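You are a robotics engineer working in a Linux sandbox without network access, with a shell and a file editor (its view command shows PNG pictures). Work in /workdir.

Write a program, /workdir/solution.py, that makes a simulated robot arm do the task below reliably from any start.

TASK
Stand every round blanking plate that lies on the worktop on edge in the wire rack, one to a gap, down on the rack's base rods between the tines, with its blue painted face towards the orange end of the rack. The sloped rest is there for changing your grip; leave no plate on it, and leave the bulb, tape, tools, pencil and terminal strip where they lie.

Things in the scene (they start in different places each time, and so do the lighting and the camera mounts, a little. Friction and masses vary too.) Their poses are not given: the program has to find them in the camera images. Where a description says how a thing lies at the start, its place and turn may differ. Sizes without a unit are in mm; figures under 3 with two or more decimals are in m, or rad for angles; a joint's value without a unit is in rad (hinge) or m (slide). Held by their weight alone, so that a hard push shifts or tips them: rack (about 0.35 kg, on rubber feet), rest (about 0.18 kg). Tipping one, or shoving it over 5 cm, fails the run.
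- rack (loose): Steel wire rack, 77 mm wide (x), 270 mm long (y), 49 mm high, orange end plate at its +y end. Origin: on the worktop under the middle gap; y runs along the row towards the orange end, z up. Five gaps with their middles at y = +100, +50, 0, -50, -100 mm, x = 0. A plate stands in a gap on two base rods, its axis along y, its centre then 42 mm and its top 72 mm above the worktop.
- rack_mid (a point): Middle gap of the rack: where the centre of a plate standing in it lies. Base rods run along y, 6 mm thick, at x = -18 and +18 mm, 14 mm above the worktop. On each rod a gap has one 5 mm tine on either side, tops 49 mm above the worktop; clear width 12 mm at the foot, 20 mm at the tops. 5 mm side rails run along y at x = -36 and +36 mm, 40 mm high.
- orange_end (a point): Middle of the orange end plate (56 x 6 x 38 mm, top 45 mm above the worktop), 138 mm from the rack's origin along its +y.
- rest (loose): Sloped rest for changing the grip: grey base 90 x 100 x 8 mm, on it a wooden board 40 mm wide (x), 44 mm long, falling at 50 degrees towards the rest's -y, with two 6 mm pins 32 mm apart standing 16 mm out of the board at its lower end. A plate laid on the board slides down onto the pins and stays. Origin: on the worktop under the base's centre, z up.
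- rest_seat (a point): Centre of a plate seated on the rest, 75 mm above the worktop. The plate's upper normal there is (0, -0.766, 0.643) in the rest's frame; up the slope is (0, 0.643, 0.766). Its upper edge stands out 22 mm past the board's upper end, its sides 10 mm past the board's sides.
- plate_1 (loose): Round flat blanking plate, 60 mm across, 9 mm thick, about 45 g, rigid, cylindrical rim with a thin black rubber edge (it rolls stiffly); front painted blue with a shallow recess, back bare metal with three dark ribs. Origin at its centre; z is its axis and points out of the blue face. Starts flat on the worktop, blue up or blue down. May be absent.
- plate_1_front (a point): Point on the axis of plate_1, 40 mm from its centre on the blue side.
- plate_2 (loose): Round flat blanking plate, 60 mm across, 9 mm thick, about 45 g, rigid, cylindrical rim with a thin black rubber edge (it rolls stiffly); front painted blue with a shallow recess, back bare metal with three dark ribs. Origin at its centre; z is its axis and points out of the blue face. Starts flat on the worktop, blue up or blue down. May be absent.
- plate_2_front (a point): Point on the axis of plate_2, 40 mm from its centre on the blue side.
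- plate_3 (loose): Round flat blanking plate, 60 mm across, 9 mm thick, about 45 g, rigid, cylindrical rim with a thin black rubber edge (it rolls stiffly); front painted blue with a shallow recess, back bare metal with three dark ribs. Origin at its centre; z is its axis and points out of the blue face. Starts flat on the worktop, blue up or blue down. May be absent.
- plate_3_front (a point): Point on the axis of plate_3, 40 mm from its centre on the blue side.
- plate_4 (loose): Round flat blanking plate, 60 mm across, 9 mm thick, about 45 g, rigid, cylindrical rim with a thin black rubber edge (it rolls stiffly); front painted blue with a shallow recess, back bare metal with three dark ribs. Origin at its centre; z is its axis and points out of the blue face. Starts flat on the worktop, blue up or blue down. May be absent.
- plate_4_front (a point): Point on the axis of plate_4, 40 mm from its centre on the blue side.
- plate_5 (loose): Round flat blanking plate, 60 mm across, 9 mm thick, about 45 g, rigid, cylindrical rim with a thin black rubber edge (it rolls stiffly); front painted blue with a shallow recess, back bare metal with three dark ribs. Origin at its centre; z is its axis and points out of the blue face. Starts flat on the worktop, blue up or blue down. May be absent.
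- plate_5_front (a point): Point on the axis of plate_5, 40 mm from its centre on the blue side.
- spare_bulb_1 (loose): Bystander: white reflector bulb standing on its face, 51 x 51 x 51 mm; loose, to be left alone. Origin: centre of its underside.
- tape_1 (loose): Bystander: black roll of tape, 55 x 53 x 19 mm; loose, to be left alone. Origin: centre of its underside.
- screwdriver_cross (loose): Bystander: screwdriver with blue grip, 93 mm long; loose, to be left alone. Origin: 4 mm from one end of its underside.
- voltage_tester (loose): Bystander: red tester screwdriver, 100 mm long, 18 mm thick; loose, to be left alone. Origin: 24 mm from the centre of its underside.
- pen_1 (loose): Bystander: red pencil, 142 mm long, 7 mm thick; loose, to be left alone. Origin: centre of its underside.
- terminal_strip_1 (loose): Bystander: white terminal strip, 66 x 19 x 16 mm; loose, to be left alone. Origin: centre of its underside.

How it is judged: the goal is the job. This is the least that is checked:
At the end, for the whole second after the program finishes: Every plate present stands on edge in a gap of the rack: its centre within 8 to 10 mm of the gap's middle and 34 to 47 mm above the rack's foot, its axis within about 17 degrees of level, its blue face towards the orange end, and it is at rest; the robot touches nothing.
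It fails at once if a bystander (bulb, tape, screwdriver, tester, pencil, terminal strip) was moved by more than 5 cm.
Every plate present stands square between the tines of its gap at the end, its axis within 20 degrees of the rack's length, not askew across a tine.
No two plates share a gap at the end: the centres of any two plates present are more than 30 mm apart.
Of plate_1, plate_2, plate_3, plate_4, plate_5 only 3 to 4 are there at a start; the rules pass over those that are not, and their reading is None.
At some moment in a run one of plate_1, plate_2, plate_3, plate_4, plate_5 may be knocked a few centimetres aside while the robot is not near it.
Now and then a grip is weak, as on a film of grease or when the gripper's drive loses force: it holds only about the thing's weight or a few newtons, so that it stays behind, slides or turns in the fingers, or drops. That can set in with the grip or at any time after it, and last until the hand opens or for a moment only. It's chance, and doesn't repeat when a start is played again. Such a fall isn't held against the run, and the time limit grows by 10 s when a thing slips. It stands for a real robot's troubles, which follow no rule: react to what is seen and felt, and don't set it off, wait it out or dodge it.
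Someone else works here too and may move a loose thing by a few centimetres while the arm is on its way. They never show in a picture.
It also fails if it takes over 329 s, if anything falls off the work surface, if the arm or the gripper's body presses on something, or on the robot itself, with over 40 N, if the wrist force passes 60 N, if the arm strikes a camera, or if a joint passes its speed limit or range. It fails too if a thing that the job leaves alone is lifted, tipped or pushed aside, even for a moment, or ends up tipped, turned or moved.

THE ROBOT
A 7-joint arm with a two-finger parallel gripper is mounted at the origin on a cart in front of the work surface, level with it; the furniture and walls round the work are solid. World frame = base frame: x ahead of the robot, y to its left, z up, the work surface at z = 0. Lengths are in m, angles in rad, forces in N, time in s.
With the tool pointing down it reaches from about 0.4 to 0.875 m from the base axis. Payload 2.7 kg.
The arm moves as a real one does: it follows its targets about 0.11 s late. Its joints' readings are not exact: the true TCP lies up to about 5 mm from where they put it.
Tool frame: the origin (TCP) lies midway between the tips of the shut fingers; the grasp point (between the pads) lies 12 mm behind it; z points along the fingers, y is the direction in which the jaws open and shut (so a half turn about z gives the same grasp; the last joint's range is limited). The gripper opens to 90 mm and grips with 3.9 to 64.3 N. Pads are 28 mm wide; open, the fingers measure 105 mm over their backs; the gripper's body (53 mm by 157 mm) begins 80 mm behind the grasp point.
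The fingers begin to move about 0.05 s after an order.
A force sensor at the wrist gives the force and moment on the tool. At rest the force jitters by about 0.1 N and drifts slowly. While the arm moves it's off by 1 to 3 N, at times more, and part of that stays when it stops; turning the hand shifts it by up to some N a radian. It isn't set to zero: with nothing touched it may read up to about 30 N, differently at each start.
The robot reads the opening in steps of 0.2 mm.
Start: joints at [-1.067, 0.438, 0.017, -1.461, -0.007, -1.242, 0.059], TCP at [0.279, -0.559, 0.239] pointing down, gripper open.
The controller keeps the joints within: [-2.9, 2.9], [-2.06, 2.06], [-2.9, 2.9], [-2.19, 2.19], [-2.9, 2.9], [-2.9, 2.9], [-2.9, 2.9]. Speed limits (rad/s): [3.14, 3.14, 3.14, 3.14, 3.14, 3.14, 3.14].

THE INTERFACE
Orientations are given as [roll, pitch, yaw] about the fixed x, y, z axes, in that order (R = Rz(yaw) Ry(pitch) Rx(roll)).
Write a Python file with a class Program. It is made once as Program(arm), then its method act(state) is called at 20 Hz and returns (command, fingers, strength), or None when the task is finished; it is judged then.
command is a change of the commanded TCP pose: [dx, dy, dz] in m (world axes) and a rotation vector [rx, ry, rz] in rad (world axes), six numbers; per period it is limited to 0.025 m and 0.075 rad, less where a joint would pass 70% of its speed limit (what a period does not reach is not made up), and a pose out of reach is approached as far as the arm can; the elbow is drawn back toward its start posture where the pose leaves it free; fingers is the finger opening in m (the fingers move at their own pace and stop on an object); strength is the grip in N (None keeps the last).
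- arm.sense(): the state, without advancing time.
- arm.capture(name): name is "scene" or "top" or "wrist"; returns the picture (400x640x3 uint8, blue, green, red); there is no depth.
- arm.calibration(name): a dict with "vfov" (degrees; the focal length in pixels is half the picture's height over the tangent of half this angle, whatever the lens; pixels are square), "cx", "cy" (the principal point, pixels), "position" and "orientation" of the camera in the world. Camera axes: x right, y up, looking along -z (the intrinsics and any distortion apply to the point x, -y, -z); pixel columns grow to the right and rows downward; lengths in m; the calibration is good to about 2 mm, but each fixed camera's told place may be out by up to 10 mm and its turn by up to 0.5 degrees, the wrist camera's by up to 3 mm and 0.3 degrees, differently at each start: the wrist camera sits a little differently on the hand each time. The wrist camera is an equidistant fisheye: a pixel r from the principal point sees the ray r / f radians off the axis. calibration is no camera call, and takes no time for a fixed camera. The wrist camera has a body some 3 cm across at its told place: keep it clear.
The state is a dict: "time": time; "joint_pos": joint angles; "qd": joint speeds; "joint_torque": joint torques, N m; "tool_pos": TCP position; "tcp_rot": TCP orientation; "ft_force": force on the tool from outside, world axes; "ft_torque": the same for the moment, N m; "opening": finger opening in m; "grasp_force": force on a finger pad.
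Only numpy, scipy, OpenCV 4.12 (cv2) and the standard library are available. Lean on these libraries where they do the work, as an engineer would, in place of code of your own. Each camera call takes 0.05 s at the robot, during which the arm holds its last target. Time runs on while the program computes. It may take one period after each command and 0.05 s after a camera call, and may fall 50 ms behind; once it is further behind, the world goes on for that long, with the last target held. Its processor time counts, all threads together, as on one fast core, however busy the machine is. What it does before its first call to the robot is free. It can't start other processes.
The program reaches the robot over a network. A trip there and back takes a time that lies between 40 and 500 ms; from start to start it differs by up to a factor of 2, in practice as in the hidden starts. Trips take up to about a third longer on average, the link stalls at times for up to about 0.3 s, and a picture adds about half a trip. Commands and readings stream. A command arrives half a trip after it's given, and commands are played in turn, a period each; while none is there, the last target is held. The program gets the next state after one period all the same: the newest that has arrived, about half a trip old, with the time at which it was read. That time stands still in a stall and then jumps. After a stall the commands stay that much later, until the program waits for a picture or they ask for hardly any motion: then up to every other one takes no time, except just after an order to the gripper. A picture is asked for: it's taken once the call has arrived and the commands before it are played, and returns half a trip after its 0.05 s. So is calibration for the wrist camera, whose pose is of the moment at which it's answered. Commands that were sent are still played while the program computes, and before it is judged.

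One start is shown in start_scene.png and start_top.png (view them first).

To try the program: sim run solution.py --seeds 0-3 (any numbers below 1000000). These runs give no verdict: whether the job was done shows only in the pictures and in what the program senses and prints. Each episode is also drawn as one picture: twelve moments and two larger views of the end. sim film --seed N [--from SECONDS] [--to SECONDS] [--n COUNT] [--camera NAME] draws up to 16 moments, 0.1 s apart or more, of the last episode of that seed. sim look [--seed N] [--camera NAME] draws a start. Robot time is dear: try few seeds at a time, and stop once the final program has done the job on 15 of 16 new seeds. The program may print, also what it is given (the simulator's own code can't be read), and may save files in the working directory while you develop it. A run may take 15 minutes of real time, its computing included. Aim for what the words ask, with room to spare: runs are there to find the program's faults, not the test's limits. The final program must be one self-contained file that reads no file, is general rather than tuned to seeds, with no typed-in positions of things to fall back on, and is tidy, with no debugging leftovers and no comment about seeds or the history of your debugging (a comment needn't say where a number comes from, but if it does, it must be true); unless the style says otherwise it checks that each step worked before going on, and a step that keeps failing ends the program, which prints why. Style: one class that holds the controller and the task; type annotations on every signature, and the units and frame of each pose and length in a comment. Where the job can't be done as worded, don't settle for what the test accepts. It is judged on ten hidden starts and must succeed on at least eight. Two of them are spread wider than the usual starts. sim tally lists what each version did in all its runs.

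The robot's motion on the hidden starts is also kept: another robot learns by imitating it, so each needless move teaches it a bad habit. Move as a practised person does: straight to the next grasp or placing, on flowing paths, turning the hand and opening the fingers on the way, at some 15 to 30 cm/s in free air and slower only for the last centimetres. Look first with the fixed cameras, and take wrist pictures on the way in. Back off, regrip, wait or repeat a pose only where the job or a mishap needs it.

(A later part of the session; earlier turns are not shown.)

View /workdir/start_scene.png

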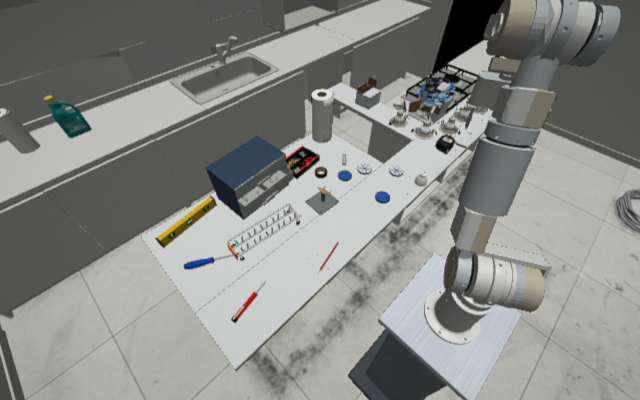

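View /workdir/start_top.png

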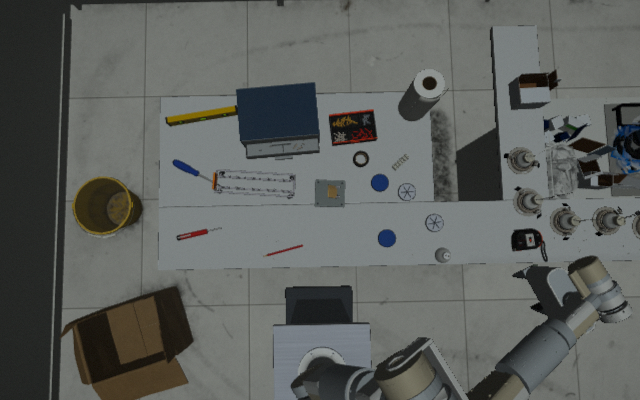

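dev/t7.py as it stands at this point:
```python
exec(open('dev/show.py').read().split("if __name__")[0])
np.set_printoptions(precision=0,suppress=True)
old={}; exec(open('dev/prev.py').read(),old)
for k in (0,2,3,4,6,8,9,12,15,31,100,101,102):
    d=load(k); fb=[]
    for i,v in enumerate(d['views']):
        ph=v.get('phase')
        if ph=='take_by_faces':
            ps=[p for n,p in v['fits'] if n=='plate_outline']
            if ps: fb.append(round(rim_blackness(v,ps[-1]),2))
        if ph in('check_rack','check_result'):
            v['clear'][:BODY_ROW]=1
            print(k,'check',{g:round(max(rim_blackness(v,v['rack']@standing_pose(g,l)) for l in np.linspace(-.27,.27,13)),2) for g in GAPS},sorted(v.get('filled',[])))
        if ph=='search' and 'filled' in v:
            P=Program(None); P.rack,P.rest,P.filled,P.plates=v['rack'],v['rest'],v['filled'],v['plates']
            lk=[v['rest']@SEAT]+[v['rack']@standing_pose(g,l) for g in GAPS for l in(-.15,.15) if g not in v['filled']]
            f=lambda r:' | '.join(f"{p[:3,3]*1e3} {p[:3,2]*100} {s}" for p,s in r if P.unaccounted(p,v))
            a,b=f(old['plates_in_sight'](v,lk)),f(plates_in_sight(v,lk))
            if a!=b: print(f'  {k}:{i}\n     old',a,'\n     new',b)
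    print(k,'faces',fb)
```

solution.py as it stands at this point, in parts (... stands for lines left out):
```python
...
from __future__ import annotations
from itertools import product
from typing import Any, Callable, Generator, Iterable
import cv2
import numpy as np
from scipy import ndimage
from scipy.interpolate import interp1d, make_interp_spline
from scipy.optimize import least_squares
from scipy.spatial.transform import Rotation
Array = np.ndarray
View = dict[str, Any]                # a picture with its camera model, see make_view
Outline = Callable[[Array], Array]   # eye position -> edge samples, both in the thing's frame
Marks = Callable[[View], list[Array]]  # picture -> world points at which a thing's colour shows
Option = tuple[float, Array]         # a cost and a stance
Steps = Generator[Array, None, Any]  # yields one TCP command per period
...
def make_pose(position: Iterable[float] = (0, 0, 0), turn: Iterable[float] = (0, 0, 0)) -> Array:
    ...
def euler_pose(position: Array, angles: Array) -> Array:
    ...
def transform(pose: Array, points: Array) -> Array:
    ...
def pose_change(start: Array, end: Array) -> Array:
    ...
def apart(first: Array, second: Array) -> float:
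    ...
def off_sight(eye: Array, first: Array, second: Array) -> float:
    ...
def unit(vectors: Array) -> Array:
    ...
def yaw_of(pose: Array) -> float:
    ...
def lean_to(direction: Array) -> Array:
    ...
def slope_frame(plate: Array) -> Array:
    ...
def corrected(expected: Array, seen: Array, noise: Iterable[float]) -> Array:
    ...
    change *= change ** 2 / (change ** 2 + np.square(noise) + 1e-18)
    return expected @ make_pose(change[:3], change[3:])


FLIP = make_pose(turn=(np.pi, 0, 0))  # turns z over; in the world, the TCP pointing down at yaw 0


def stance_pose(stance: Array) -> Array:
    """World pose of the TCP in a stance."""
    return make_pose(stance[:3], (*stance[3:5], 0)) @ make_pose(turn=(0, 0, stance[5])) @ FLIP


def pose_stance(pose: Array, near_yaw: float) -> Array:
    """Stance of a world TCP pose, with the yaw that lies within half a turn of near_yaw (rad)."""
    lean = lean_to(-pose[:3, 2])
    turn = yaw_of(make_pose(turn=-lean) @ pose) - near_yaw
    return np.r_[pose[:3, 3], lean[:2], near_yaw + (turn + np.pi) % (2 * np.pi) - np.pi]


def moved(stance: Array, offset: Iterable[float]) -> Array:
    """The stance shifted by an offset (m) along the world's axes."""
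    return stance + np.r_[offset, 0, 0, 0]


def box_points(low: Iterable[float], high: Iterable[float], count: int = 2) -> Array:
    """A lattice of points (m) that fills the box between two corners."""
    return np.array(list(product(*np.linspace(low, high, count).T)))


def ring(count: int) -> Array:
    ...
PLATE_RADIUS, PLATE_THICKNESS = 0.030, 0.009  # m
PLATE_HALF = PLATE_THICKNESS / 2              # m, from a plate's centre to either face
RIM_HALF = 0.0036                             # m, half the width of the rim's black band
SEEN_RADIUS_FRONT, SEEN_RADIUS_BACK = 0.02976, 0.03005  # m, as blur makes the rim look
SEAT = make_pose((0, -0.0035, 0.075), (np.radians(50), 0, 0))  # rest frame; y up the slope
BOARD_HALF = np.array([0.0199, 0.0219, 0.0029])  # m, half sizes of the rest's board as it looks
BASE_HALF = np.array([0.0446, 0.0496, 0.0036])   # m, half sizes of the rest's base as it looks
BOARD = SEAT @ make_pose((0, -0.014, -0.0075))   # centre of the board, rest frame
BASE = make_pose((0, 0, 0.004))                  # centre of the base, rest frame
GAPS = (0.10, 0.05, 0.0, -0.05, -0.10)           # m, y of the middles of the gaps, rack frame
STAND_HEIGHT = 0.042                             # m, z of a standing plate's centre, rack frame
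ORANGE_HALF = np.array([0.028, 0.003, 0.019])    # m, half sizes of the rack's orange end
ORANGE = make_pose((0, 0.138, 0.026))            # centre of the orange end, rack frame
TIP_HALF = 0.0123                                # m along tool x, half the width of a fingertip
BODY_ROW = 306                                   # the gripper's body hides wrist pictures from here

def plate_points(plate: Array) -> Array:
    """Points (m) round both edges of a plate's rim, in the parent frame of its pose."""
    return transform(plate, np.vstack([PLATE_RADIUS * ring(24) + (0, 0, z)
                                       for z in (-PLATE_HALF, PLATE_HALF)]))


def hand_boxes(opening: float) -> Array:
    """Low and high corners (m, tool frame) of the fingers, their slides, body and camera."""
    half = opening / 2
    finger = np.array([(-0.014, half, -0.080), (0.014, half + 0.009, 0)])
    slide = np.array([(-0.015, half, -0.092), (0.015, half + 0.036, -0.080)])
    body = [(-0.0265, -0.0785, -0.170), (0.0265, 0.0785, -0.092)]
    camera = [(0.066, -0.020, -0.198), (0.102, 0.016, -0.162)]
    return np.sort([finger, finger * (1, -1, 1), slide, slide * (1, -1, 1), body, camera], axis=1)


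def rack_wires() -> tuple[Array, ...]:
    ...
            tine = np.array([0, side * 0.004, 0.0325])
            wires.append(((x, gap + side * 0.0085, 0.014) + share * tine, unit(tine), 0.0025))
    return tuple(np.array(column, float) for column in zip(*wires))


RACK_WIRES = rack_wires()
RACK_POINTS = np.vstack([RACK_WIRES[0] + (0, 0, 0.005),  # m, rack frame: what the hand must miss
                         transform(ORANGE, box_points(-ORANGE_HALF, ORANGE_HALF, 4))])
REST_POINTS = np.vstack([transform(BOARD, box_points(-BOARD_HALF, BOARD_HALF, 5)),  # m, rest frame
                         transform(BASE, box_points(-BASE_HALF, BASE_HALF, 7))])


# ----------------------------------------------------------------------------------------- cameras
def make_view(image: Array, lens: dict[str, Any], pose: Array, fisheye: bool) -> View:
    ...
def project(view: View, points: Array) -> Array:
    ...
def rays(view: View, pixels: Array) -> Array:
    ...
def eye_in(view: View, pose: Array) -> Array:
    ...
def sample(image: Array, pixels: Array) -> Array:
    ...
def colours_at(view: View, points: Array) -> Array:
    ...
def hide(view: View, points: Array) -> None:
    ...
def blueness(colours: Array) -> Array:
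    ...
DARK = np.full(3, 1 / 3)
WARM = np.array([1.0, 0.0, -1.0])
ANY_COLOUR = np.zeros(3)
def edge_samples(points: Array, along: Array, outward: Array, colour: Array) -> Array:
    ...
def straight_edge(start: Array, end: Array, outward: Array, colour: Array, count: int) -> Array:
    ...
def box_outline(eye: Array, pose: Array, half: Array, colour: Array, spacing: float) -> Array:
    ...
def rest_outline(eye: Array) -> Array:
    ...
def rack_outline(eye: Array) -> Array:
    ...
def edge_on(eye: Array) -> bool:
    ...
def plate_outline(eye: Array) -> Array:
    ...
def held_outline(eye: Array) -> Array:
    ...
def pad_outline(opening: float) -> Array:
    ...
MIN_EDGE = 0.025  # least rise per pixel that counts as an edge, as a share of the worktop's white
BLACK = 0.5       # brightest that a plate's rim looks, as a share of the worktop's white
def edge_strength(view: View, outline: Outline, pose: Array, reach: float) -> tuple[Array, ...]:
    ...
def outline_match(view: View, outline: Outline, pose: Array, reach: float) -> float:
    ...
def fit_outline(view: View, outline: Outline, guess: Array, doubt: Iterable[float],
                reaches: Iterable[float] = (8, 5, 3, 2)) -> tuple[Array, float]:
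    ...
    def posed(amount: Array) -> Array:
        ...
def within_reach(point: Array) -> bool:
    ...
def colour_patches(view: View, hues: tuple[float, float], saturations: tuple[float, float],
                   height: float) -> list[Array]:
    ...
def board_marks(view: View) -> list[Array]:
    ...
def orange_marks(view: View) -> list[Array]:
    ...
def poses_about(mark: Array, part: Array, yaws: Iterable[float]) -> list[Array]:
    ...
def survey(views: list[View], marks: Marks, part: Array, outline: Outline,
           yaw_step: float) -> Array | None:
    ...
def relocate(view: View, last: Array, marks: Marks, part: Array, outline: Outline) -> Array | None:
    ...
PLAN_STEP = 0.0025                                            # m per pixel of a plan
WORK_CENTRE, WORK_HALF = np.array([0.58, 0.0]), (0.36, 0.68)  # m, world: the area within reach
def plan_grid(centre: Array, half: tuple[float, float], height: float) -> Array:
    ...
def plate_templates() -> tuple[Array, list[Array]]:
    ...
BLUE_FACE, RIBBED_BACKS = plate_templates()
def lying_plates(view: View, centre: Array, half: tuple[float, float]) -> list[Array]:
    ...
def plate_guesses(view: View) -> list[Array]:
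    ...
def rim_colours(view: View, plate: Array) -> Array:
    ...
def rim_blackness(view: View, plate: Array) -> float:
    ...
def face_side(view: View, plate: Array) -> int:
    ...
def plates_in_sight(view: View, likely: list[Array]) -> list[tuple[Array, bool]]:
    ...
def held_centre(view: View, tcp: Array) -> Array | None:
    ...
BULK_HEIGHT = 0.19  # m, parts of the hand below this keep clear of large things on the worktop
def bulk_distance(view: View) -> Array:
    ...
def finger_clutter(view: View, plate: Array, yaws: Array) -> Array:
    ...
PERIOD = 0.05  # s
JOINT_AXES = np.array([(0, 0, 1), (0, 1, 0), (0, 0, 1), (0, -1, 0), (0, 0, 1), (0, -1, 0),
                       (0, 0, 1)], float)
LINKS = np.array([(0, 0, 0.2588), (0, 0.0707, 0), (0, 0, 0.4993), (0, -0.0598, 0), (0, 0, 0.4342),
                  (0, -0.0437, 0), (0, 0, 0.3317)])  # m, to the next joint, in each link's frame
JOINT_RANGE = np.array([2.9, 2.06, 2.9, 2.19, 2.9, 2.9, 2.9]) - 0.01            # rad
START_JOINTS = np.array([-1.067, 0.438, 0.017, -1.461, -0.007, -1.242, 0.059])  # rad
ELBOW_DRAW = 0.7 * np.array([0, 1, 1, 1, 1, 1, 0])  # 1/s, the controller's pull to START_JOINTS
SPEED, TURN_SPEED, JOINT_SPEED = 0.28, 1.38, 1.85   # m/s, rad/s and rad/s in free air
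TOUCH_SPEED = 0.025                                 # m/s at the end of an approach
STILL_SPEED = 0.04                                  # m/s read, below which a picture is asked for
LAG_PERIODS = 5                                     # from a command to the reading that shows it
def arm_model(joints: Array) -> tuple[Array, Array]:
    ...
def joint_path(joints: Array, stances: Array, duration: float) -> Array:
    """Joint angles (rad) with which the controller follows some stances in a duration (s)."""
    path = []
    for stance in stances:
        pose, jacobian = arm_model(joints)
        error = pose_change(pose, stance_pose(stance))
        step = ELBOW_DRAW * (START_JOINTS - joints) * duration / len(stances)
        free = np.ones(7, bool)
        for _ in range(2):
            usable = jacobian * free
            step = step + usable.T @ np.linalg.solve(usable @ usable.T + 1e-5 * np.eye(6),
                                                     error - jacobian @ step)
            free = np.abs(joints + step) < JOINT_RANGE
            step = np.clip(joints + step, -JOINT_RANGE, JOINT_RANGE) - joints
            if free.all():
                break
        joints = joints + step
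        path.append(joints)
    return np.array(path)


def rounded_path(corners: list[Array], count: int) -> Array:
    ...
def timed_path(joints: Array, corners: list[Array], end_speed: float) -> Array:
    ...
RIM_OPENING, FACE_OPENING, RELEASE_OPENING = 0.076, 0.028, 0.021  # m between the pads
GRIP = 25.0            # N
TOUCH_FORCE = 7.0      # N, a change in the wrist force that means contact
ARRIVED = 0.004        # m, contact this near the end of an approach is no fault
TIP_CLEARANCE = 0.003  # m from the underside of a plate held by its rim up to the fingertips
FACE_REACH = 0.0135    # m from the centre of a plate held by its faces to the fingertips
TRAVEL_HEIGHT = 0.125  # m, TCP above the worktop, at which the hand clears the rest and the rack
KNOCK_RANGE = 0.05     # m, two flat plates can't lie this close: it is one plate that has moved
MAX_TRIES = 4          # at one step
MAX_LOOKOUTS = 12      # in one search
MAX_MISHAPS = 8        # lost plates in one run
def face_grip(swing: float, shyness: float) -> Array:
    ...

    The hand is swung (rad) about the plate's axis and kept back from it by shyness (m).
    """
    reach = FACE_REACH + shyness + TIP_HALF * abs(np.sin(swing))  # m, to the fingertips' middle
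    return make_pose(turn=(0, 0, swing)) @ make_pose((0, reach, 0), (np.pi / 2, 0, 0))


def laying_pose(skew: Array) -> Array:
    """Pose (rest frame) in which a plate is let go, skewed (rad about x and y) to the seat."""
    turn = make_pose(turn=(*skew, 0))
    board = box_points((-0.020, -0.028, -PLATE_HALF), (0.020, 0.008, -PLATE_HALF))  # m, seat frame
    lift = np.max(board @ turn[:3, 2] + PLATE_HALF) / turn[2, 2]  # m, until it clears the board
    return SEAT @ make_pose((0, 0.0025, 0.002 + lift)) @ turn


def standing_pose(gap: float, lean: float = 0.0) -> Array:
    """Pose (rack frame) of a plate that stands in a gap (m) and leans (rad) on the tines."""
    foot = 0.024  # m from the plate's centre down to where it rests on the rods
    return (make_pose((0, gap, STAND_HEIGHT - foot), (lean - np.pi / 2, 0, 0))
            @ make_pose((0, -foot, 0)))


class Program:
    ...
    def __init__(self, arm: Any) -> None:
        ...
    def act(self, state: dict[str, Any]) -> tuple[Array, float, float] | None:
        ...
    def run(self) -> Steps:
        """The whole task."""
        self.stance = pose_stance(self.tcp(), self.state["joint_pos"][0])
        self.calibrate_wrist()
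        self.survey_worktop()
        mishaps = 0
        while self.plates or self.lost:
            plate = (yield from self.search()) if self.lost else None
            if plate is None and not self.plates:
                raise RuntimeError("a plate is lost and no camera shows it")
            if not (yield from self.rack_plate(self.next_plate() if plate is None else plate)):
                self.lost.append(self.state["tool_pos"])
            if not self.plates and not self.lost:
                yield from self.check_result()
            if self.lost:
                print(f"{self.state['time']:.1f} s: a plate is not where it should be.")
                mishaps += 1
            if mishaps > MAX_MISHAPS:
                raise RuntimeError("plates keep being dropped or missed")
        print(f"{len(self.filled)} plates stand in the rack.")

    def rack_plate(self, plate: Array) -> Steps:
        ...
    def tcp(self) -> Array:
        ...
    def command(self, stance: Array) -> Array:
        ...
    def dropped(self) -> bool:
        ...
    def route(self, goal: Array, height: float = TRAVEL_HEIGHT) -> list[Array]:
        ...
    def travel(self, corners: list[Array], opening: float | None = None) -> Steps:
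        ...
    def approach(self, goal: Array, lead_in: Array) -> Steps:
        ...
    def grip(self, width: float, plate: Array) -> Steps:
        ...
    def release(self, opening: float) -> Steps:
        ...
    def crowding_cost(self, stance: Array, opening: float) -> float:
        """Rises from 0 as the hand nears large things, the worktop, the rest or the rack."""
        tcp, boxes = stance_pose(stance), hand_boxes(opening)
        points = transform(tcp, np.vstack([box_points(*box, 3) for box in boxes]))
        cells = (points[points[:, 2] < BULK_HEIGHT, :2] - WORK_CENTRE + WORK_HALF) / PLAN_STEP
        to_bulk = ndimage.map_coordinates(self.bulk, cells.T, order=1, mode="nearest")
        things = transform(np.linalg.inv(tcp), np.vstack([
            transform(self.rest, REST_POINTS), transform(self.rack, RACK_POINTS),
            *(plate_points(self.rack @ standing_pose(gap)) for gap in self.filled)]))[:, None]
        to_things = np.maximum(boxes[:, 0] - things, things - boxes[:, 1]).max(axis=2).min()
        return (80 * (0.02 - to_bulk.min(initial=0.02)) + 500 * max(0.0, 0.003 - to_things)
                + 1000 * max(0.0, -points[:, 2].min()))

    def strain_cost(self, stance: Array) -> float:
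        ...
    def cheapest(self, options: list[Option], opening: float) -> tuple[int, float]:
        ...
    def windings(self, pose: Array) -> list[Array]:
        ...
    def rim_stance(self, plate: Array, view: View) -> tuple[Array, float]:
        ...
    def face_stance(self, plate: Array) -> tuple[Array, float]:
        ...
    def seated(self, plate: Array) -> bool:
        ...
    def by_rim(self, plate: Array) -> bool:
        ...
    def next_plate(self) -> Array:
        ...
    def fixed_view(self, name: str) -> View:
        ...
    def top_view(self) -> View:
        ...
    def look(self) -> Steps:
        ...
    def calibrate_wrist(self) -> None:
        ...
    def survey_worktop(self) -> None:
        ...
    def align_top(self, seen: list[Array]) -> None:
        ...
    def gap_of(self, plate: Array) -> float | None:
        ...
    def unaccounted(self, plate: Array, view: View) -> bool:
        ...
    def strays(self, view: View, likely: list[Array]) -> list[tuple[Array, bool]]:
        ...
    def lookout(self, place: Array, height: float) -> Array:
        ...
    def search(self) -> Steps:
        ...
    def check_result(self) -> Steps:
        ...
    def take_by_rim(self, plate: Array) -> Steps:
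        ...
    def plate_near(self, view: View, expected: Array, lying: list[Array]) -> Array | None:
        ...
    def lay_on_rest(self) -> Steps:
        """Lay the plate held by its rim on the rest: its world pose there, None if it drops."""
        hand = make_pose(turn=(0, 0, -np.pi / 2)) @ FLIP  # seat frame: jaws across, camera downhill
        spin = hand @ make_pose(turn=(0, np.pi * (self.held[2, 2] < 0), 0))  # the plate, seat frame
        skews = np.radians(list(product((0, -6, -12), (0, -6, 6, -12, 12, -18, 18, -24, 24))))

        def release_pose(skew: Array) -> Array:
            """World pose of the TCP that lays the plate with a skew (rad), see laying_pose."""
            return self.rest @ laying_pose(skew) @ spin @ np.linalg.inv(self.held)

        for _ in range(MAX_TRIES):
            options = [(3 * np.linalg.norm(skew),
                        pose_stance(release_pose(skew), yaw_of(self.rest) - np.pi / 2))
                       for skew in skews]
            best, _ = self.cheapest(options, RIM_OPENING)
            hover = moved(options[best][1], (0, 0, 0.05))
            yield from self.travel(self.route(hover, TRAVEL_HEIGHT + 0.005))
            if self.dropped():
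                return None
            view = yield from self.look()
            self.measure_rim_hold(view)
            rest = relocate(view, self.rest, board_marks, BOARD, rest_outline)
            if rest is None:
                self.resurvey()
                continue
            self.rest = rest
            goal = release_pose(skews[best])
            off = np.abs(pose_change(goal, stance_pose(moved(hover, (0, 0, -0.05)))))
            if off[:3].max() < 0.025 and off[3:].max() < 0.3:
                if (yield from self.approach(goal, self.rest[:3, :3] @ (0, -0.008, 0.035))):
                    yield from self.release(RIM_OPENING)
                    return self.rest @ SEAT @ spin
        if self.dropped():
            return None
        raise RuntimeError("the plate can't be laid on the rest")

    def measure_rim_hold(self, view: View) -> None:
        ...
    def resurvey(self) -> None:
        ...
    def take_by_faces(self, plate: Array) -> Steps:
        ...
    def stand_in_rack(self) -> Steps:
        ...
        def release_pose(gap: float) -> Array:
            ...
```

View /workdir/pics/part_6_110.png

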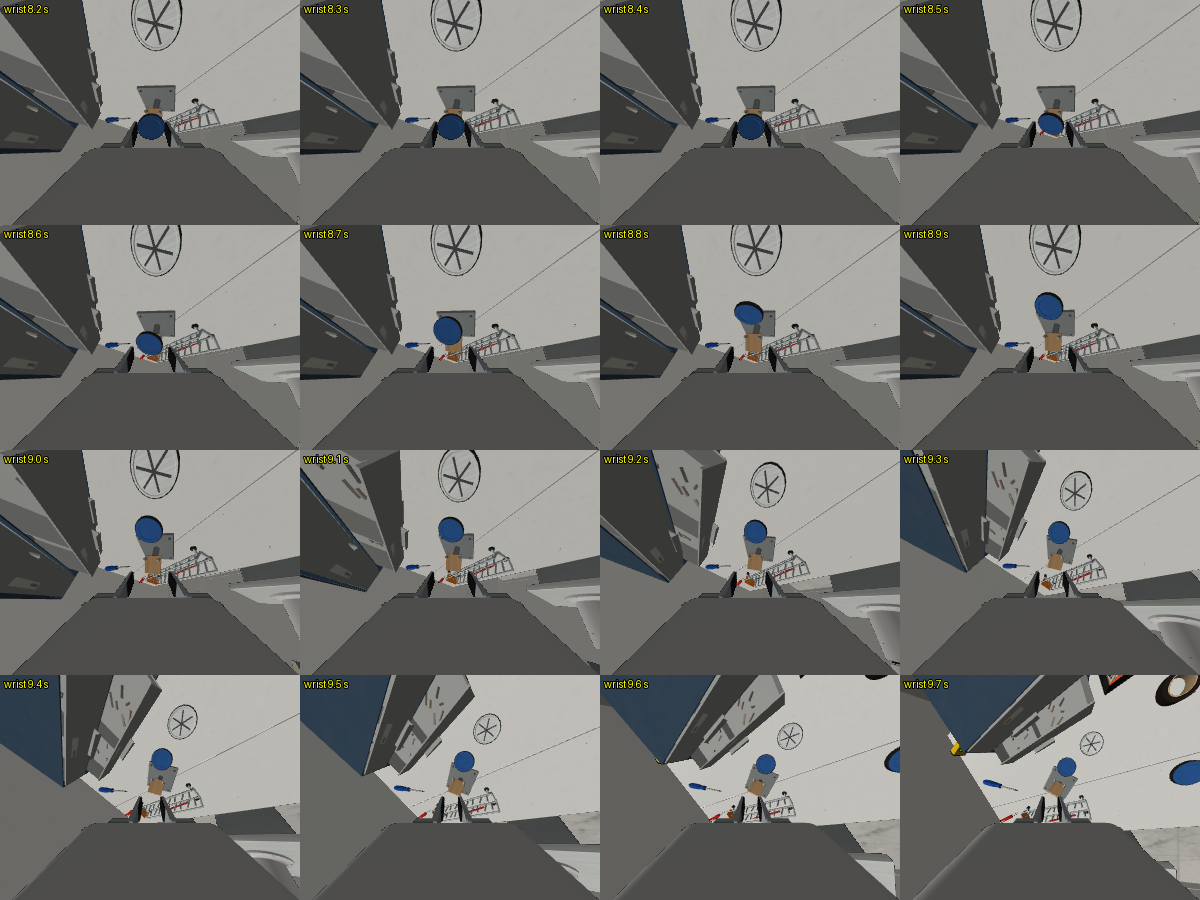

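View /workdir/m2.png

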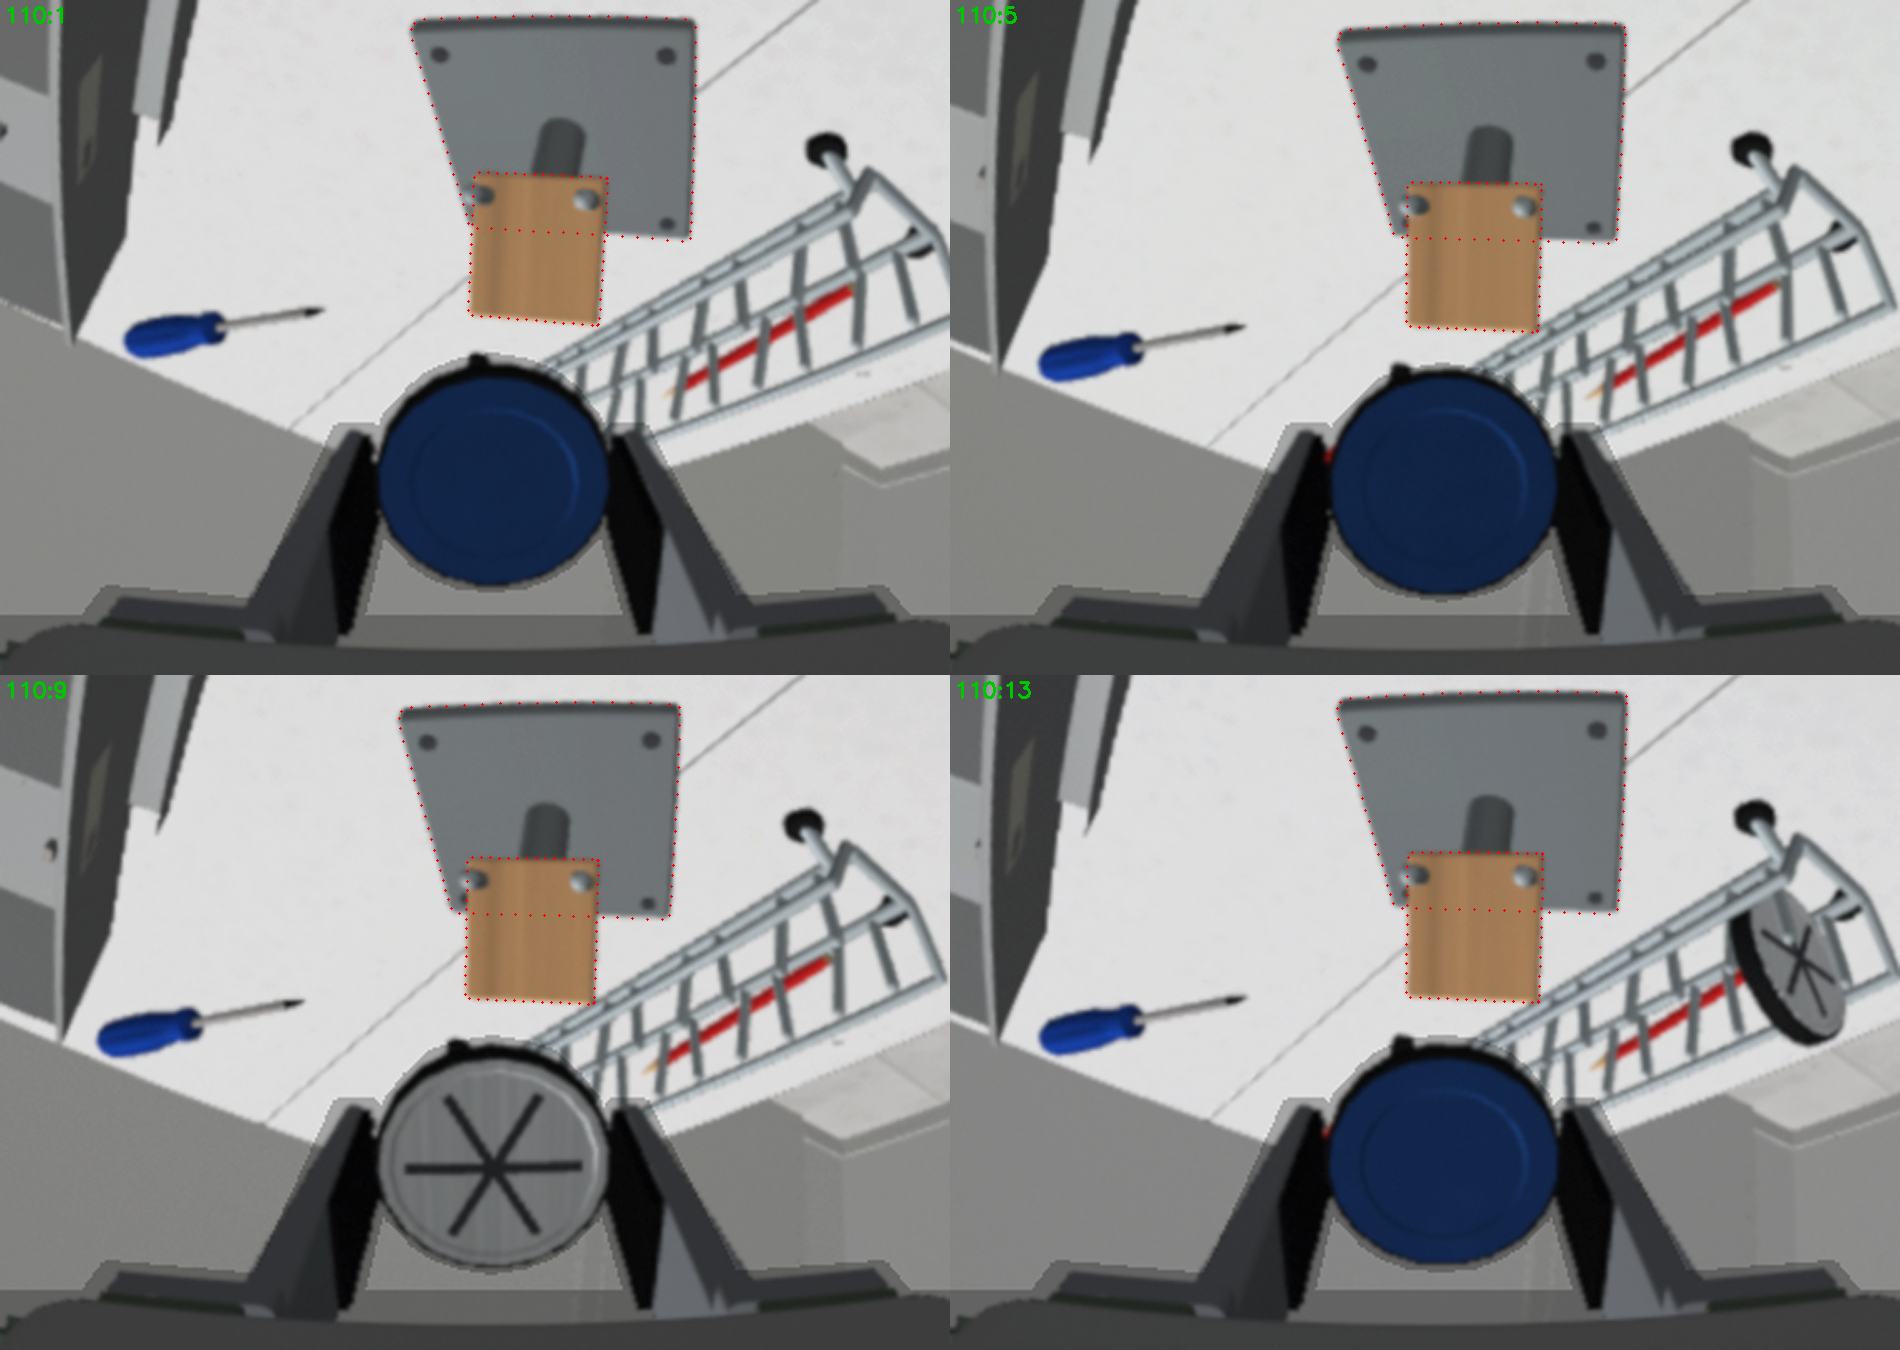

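```bash
cd /workdir && cat dev/probe0.py; cat dev/t3.py | head -30; ls data | tr '\n' ' '
```

```text
import numpy as np, pickle, os, glob
class Program:
    def __init__(s, arm): s.arm=arm
    def act(s, st):
        d={'st':st}
        for n in ('top','scene','wrist'):
            d[n]=s.arm.capture(n); d[n+'_cal']=s.arm.calibration(n)
        k=int(abs(d['top_cal']['position'][0])*1e7)%100000; print(k,s.arm.sense()['time'])
        pickle.dump(d,open(f'/workdir/data/start_{k}.pkl','wb'))
        return None
import sys,time; sys.path.insert(0,'dev')
import show
from show import *
np.set_printoptions(precision=2,suppress=True,linewidth=220)
src=open('solution.py').read().replace("        peaks = (match > least)","        DBG.append(np.sort(match[(match>.3)&(match == cv2.dilate(match, np.ones((25, 25))))])[::-1][:5])\n        peaks = (match > least)")
G={'DBG':[]};exec(src,G)
for k in range(32):
    d=pickle.load(open(f'data/start_{k}.pkl','rb'))
    V=[make_view(d[n],d[n+'_cal'],euler_pose(d[n+'_cal']['position'],d[n+'_cal']['orientation']),False) for n in('top','scene')]
    t=time.time();n=len(G['lying_plates'](V[0],WORK_CENTRE,WORK_HALF));r=survey(V,board_marks,BOARD,rest_outline,np.radians(8));ra=survey(V[:1],orange_marks,ORANGE,rack_outline,np.radians(4));t=time.time()-t
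    tw=min(board_marks(V[1]),key=lambda p:np.linalg.norm(p-(r@BOARD)[:3,3]))
    m=[np.mean([outline_match(v,rest_outline,poses_about(p,BOARD,[yaw_of(r)+a])[0],1) for v,p in zip(V,[(r@BOARD)[:3,3],tw])]) for a in np.arange(4)*np.pi/2]
    print(k,n,*G['DBG'][-2:],round(np.degrees(yaw_of(r))),np.array(m),round(np.degrees(yaw_of(ra))),round(t,2))
for i in (6,12):
    v=load(12)['views'][i];G['lying_plates'](v,v['pose'][:2,3],(.3,.3));print(*G['DBG'][-2:])
he0.pkl p1.pkl r0.pkl r1.pkl r100.pkl r101.pkl r102.pkl r11.pkl r110.pkl r12.pkl r15.pkl r17.pkl r2.pkl r25.pkl r3.pkl r31.pkl r4.pkl r6.pkl r8.pkl r9.pkl start_0.pkl start_1.pkl start_10.pkl start_11.pkl start_12.pkl start_13.pkl start_14.pkl start_15.pkl start_16.pkl start_17.pkl start_18.pkl start_19.pkl start_2.pkl start_20.pkl start_21.pkl start_22.pkl start_23.pkl start_24.pkl start_25.pkl start_26.pkl start_27.pkl start_28.pkl start_29.pkl start_3.pkl start_30.pkl start_31.pkl start_4.pkl start_5.pkl start_6.pkl start_7.pkl start_8.pkl start_9.pkl
```

```bash
cd /workdir && k=$(sim run dev/probe0.py --seeds 110 | awk '/printed/{getline;print $1}'); mv data/start_$k.pkl data/start_110.pkl
cp solution.py dev/prev.py; python3 - <<'E'
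s=open('solution.py').read()
def rep(a,b):
    global s
    assert s.count(a)==1,a
    s=s.replace(a,b)
rep('''    """Pose (rest frame) in which a plate is let go, skewed (rad about x and y) to the seat."""
    turn = make_pose(turn=(*skew, 0))
''','''    """Pose (rest frame) in which a plate is let go, skewed (rad about x, y, z) to the seat."""
    turn = make_pose(turn=(*skew[:2], 0)) @ make_pose(turn=(0, 0, skew[2]))
''')
rep('''def standing_pose(''','''def laying_cost(skew: Array) -> float:
    """Rises with a skew (rad), and steeply where the plate could slip over the rest's pins."""
    plate = np.linalg.inv(SEAT) @ laying_pose(skew)  # seat frame
    at_pins = transform(plate, [(-0.016, -0.029, 0), (0.016, -0.029, 0)])[:, 2].max()  # m
    return 3 * np.linalg.norm(skew[:2]) + abs(skew[2]) + 300 * max(0.0, at_pins - 0.011)


def standing_pose(''')
rep('''        skews = np.radians(list(product((0, -6, -12), (0, -6, 6, -12, 12, -18, 18, -24, 24))))
''','''        skews = np.radians(list(product((0, -6, -12), range(-18, 19, 6), range(-20, 21, 10))))
''')
rep('''            options = [(3 * np.linalg.norm(skew),
''','''            options = [(laying_cost(skew),
''')
open('solution.py','w').write(s)
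E
cat > dev/t9.py <<'E'
import pickle,time,numpy as np
from itertools import product
np.set_printoptions(precision=0,suppress=True,linewidth=200)
O={};N={};exec(open('dev/prev.py').read(),O);exec(open('solution.py').read(),N)
class Arm:
    def __init__(s,d): s.d=d
    def capture(s,n): return s.d[n]
    def calibration(s,n): return s.d[n+'_cal']
def choose(G,P,skews,cost):
    mp,FLIP=G['make_pose'],G['FLIP']
    hand=mp(turn=(0,0,-np.pi/2))@FLIP; held=mp((0,0,-.0015))@np.linalg.inv(hand)
    t=time.time()
    op=[(cost(k),G['pose_stance'](P.rest@G['laying_pose'](k)@np.linalg.inv(held),G['yaw_of'](P.rest)-np.pi/2)) for k in skews]
    b,c=P.cheapest(op,.076); t=time.time()-t
    tcp=G['stance_pose'](op[b][1]); pts=G['transform'](tcp,np.vstack([G['box_points'](*x,3) for x in G['hand_boxes'](.076)]))
    cells=(pts[pts[:,2]<.19,:2]-G['WORK_CENTRE']+G['WORK_HALF'])/.0025
    return f"{np.degrees(skews[b])} c={c:.2f} bulk={G['ndimage'].map_coordinates(P.bulk,cells.T,order=1,mode='nearest').min()*1e3:.0f} {t:.2f}s"
for k in [*range(32),110]:
    d=pickle.load(open(f'data/start_{k}.pkl','rb')); out=[]
    for G in (O,N):
        P=G['Program'](Arm(d)); P.state=d['st']; P.stance=G['pose_stance'](P.tcp(),d['st']['joint_pos'][0]); P.survey_worktop()
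        out.append(choose(G,P,np.radians(list(product((0,-6,-12),(0,-6,6,-12,12,-18,18,-24,24)))),lambda k:3*np.linalg.norm(k)) if G is O else choose(G,P,np.radians(list(product((0,-6,-12),range(-18,19,6),range(-20,21,10)))),G['laying_cost']))
    print(k,P.rest[:2,3]*1e3,round(np.degrees(G['yaw_of'](P.rest))),*out,sep='  ')
for k in [(0,12),(0,18),(-6,6),(-6,12),(-6,18),(-12,0),(-12,6),(-12,12)]: print(k,round(N['laying_cost'](np.radians([*k,0])),2))
E
python3 dev/t9.py
```

```text
0  [481. 128.]  20  [0. 0.] c=0.00 bulk=119 0.01s  [0. 0. 0.] c=0.00 bulk=119 0.02s
1  [423.  64.]  12  [0. 0.] c=0.00 bulk=194 0.01s  [0. 0. 0.] c=0.00 bulk=194 0.02s
2  [597. -53.]  -20  [0. 0.] c=0.00 bulk=107 0.01s  [0. 0. 0.] c=0.00 bulk=107 0.02s
3  [531. 103.]  4  [0. 0.] c=0.00 bulk=93 0.01s  [0. 0. 0.] c=0.00 bulk=93 0.02s
4  [519.   8.]  -4  [0. 0.] c=0.00 bulk=131 0.01s  [0. 0. 0.] c=0.00 bulk=131 0.02s
5  [550. 114.]  4  [0. 0.] c=0.00 bulk=75 0.01s  [0. 0. 0.] c=0.00 bulk=75 0.02s
6  [552.  78.]  20  [0. 0.] c=0.00 bulk=51 0.01s  [0. 0. 0.] c=0.00 bulk=51 0.02s
7  [563. 112.]  28  [0. 0.] c=0.24 bulk=17 0.01s  [0. 0. 0.] c=0.24 bulk=17 0.02s
8  [487. 103.]  20  [0. 0.] c=0.00 bulk=109 0.01s  [0. 0. 0.] c=0.00 bulk=109 0.02s
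9  [517.  39.]  36  [0. 0.] c=0.00 bulk=73 0.01s  [0. 0. 0.] c=0.00 bulk=73 0.02s
10  [515.  -4.]  12  [0. 0.] c=0.00 bulk=125 0.01s  [0. 0. 0.] c=0.00 bulk=125 0.02s
11  [498. -93.]  -44  [0. 6.] c=0.31 bulk=207 0.01s  [0. 6. 0.] c=0.31 bulk=207 0.03s
12  [550.  44.]  4  [0. 0.] c=0.00 bulk=90 0.01s  [0. 0. 0.] c=0.00 bulk=90 0.02s
13  [537. 105.]  -28  [0. 6.] c=0.31 bulk=134 0.01s  [0. 6. 0.] c=0.31 bulk=134 0.03s
14  [559.  -0.]  -12  [0. 0.] c=0.00 bulk=115 0.01s  [0. 0. 0.] c=0.00 bulk=115 0.02s
15  [436. 102.]  -12  [0. 6.] c=0.32 bulk=202 0.02s  [0. 6. 0.] c=0.32 bulk=202 0.03s
16  [421.  92.]  20  [0. 0.] c=0.00 bulk=167 0.01s  [0. 0. 0.] c=0.00 bulk=167 0.02s
17  [ 409. -115.]  -4  [0. 0.] c=0.00 bulk=176 0.01s  [0. 0. 0.] c=0.00 bulk=176 0.02s
18  [523.  50.]  28  [0. 0.] c=0.00 bulk=78 0.01s  [0. 0. 0.] c=0.00 bulk=78 0.02s
19  [462. -96.]  12  [0. 0.] c=0.00 bulk=163 0.01s  [0. 0. 0.] c=0.00 bulk=163 0.02s
20  [469. -52.]  36  [0. 0.] c=0.00 bulk=147 0.01s  [0. 0. 0.] c=0.00 bulk=147 0.02s
21  [567.  74.]  -4  [0. 0.] c=0.00 bulk=89 0.01s  [0. 0. 0.] c=0.00 bulk=89 0.02s
22  [424.  85.]  4  [0. 0.] c=0.00 bulk=202 0.01s  [0. 0. 0.] c=0.00 bulk=202 0.02s
23  [520. -95.]  -44  [0. 0.] c=0.00 bulk=198 0.01s  [0. 0. 0.] c=0.00 bulk=198 0.02s
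24  [563.  44.]  -4  [0. 0.] c=0.00 bulk=81 0.01s  [0. 0. 0.] c=0.00 bulk=81 0.02s
25  [465.  84.]  20  [0. 0.] c=0.00 bulk=122 0.01s  [0. 0. 0.] c=0.00 bulk=122 0.02s
26  [440.  77.]  -12  [0. 6.] c=0.31 bulk=193 0.01s  [0. 6. 0.] c=0.31 bulk=193 0.03s
27  [527.  65.]  -20  [0. 0.] c=0.00 bulk=137 0.01s  [0. 0. 0.] c=0.00 bulk=137 0.02s
28  [462.  67.]  28  [0. 0.] c=0.00 bulk=125 0.01s  [0. 0. 0.] c=0.00 bulk=125 0.02s
29  [451.  77.]  -12  [0. 6.] c=0.31 bulk=189 0.01s  [0. 6. 0.] c=0.31 bulk=189 0.03s
30  [449. -58.]  -28  [0. 6.] c=0.31 bulk=228 0.01s  [0. 6. 0.] c=0.31 bulk=228 0.03s
31  [ 485. -119.]  -52  [-6.  6.] c=0.49 bulk=223 0.02s  [-6.  6.  0.] c=0.49 bulk=223 0.05s
110  [552. 131.]  44  [ -6. -18.] c=0.99 bulk=26 0.03s  [  0. -18. -20.] c=1.29 bulk=21 0.05s
(0, 12) 0.63
(0, 18) 1.74
(-6, 6) 0.44
(-6, 12) 1.48
(-6, 18) 2.96
(-12, 0) 0.63
(-12, 6) 1.5
(-12, 12) 2.85
```

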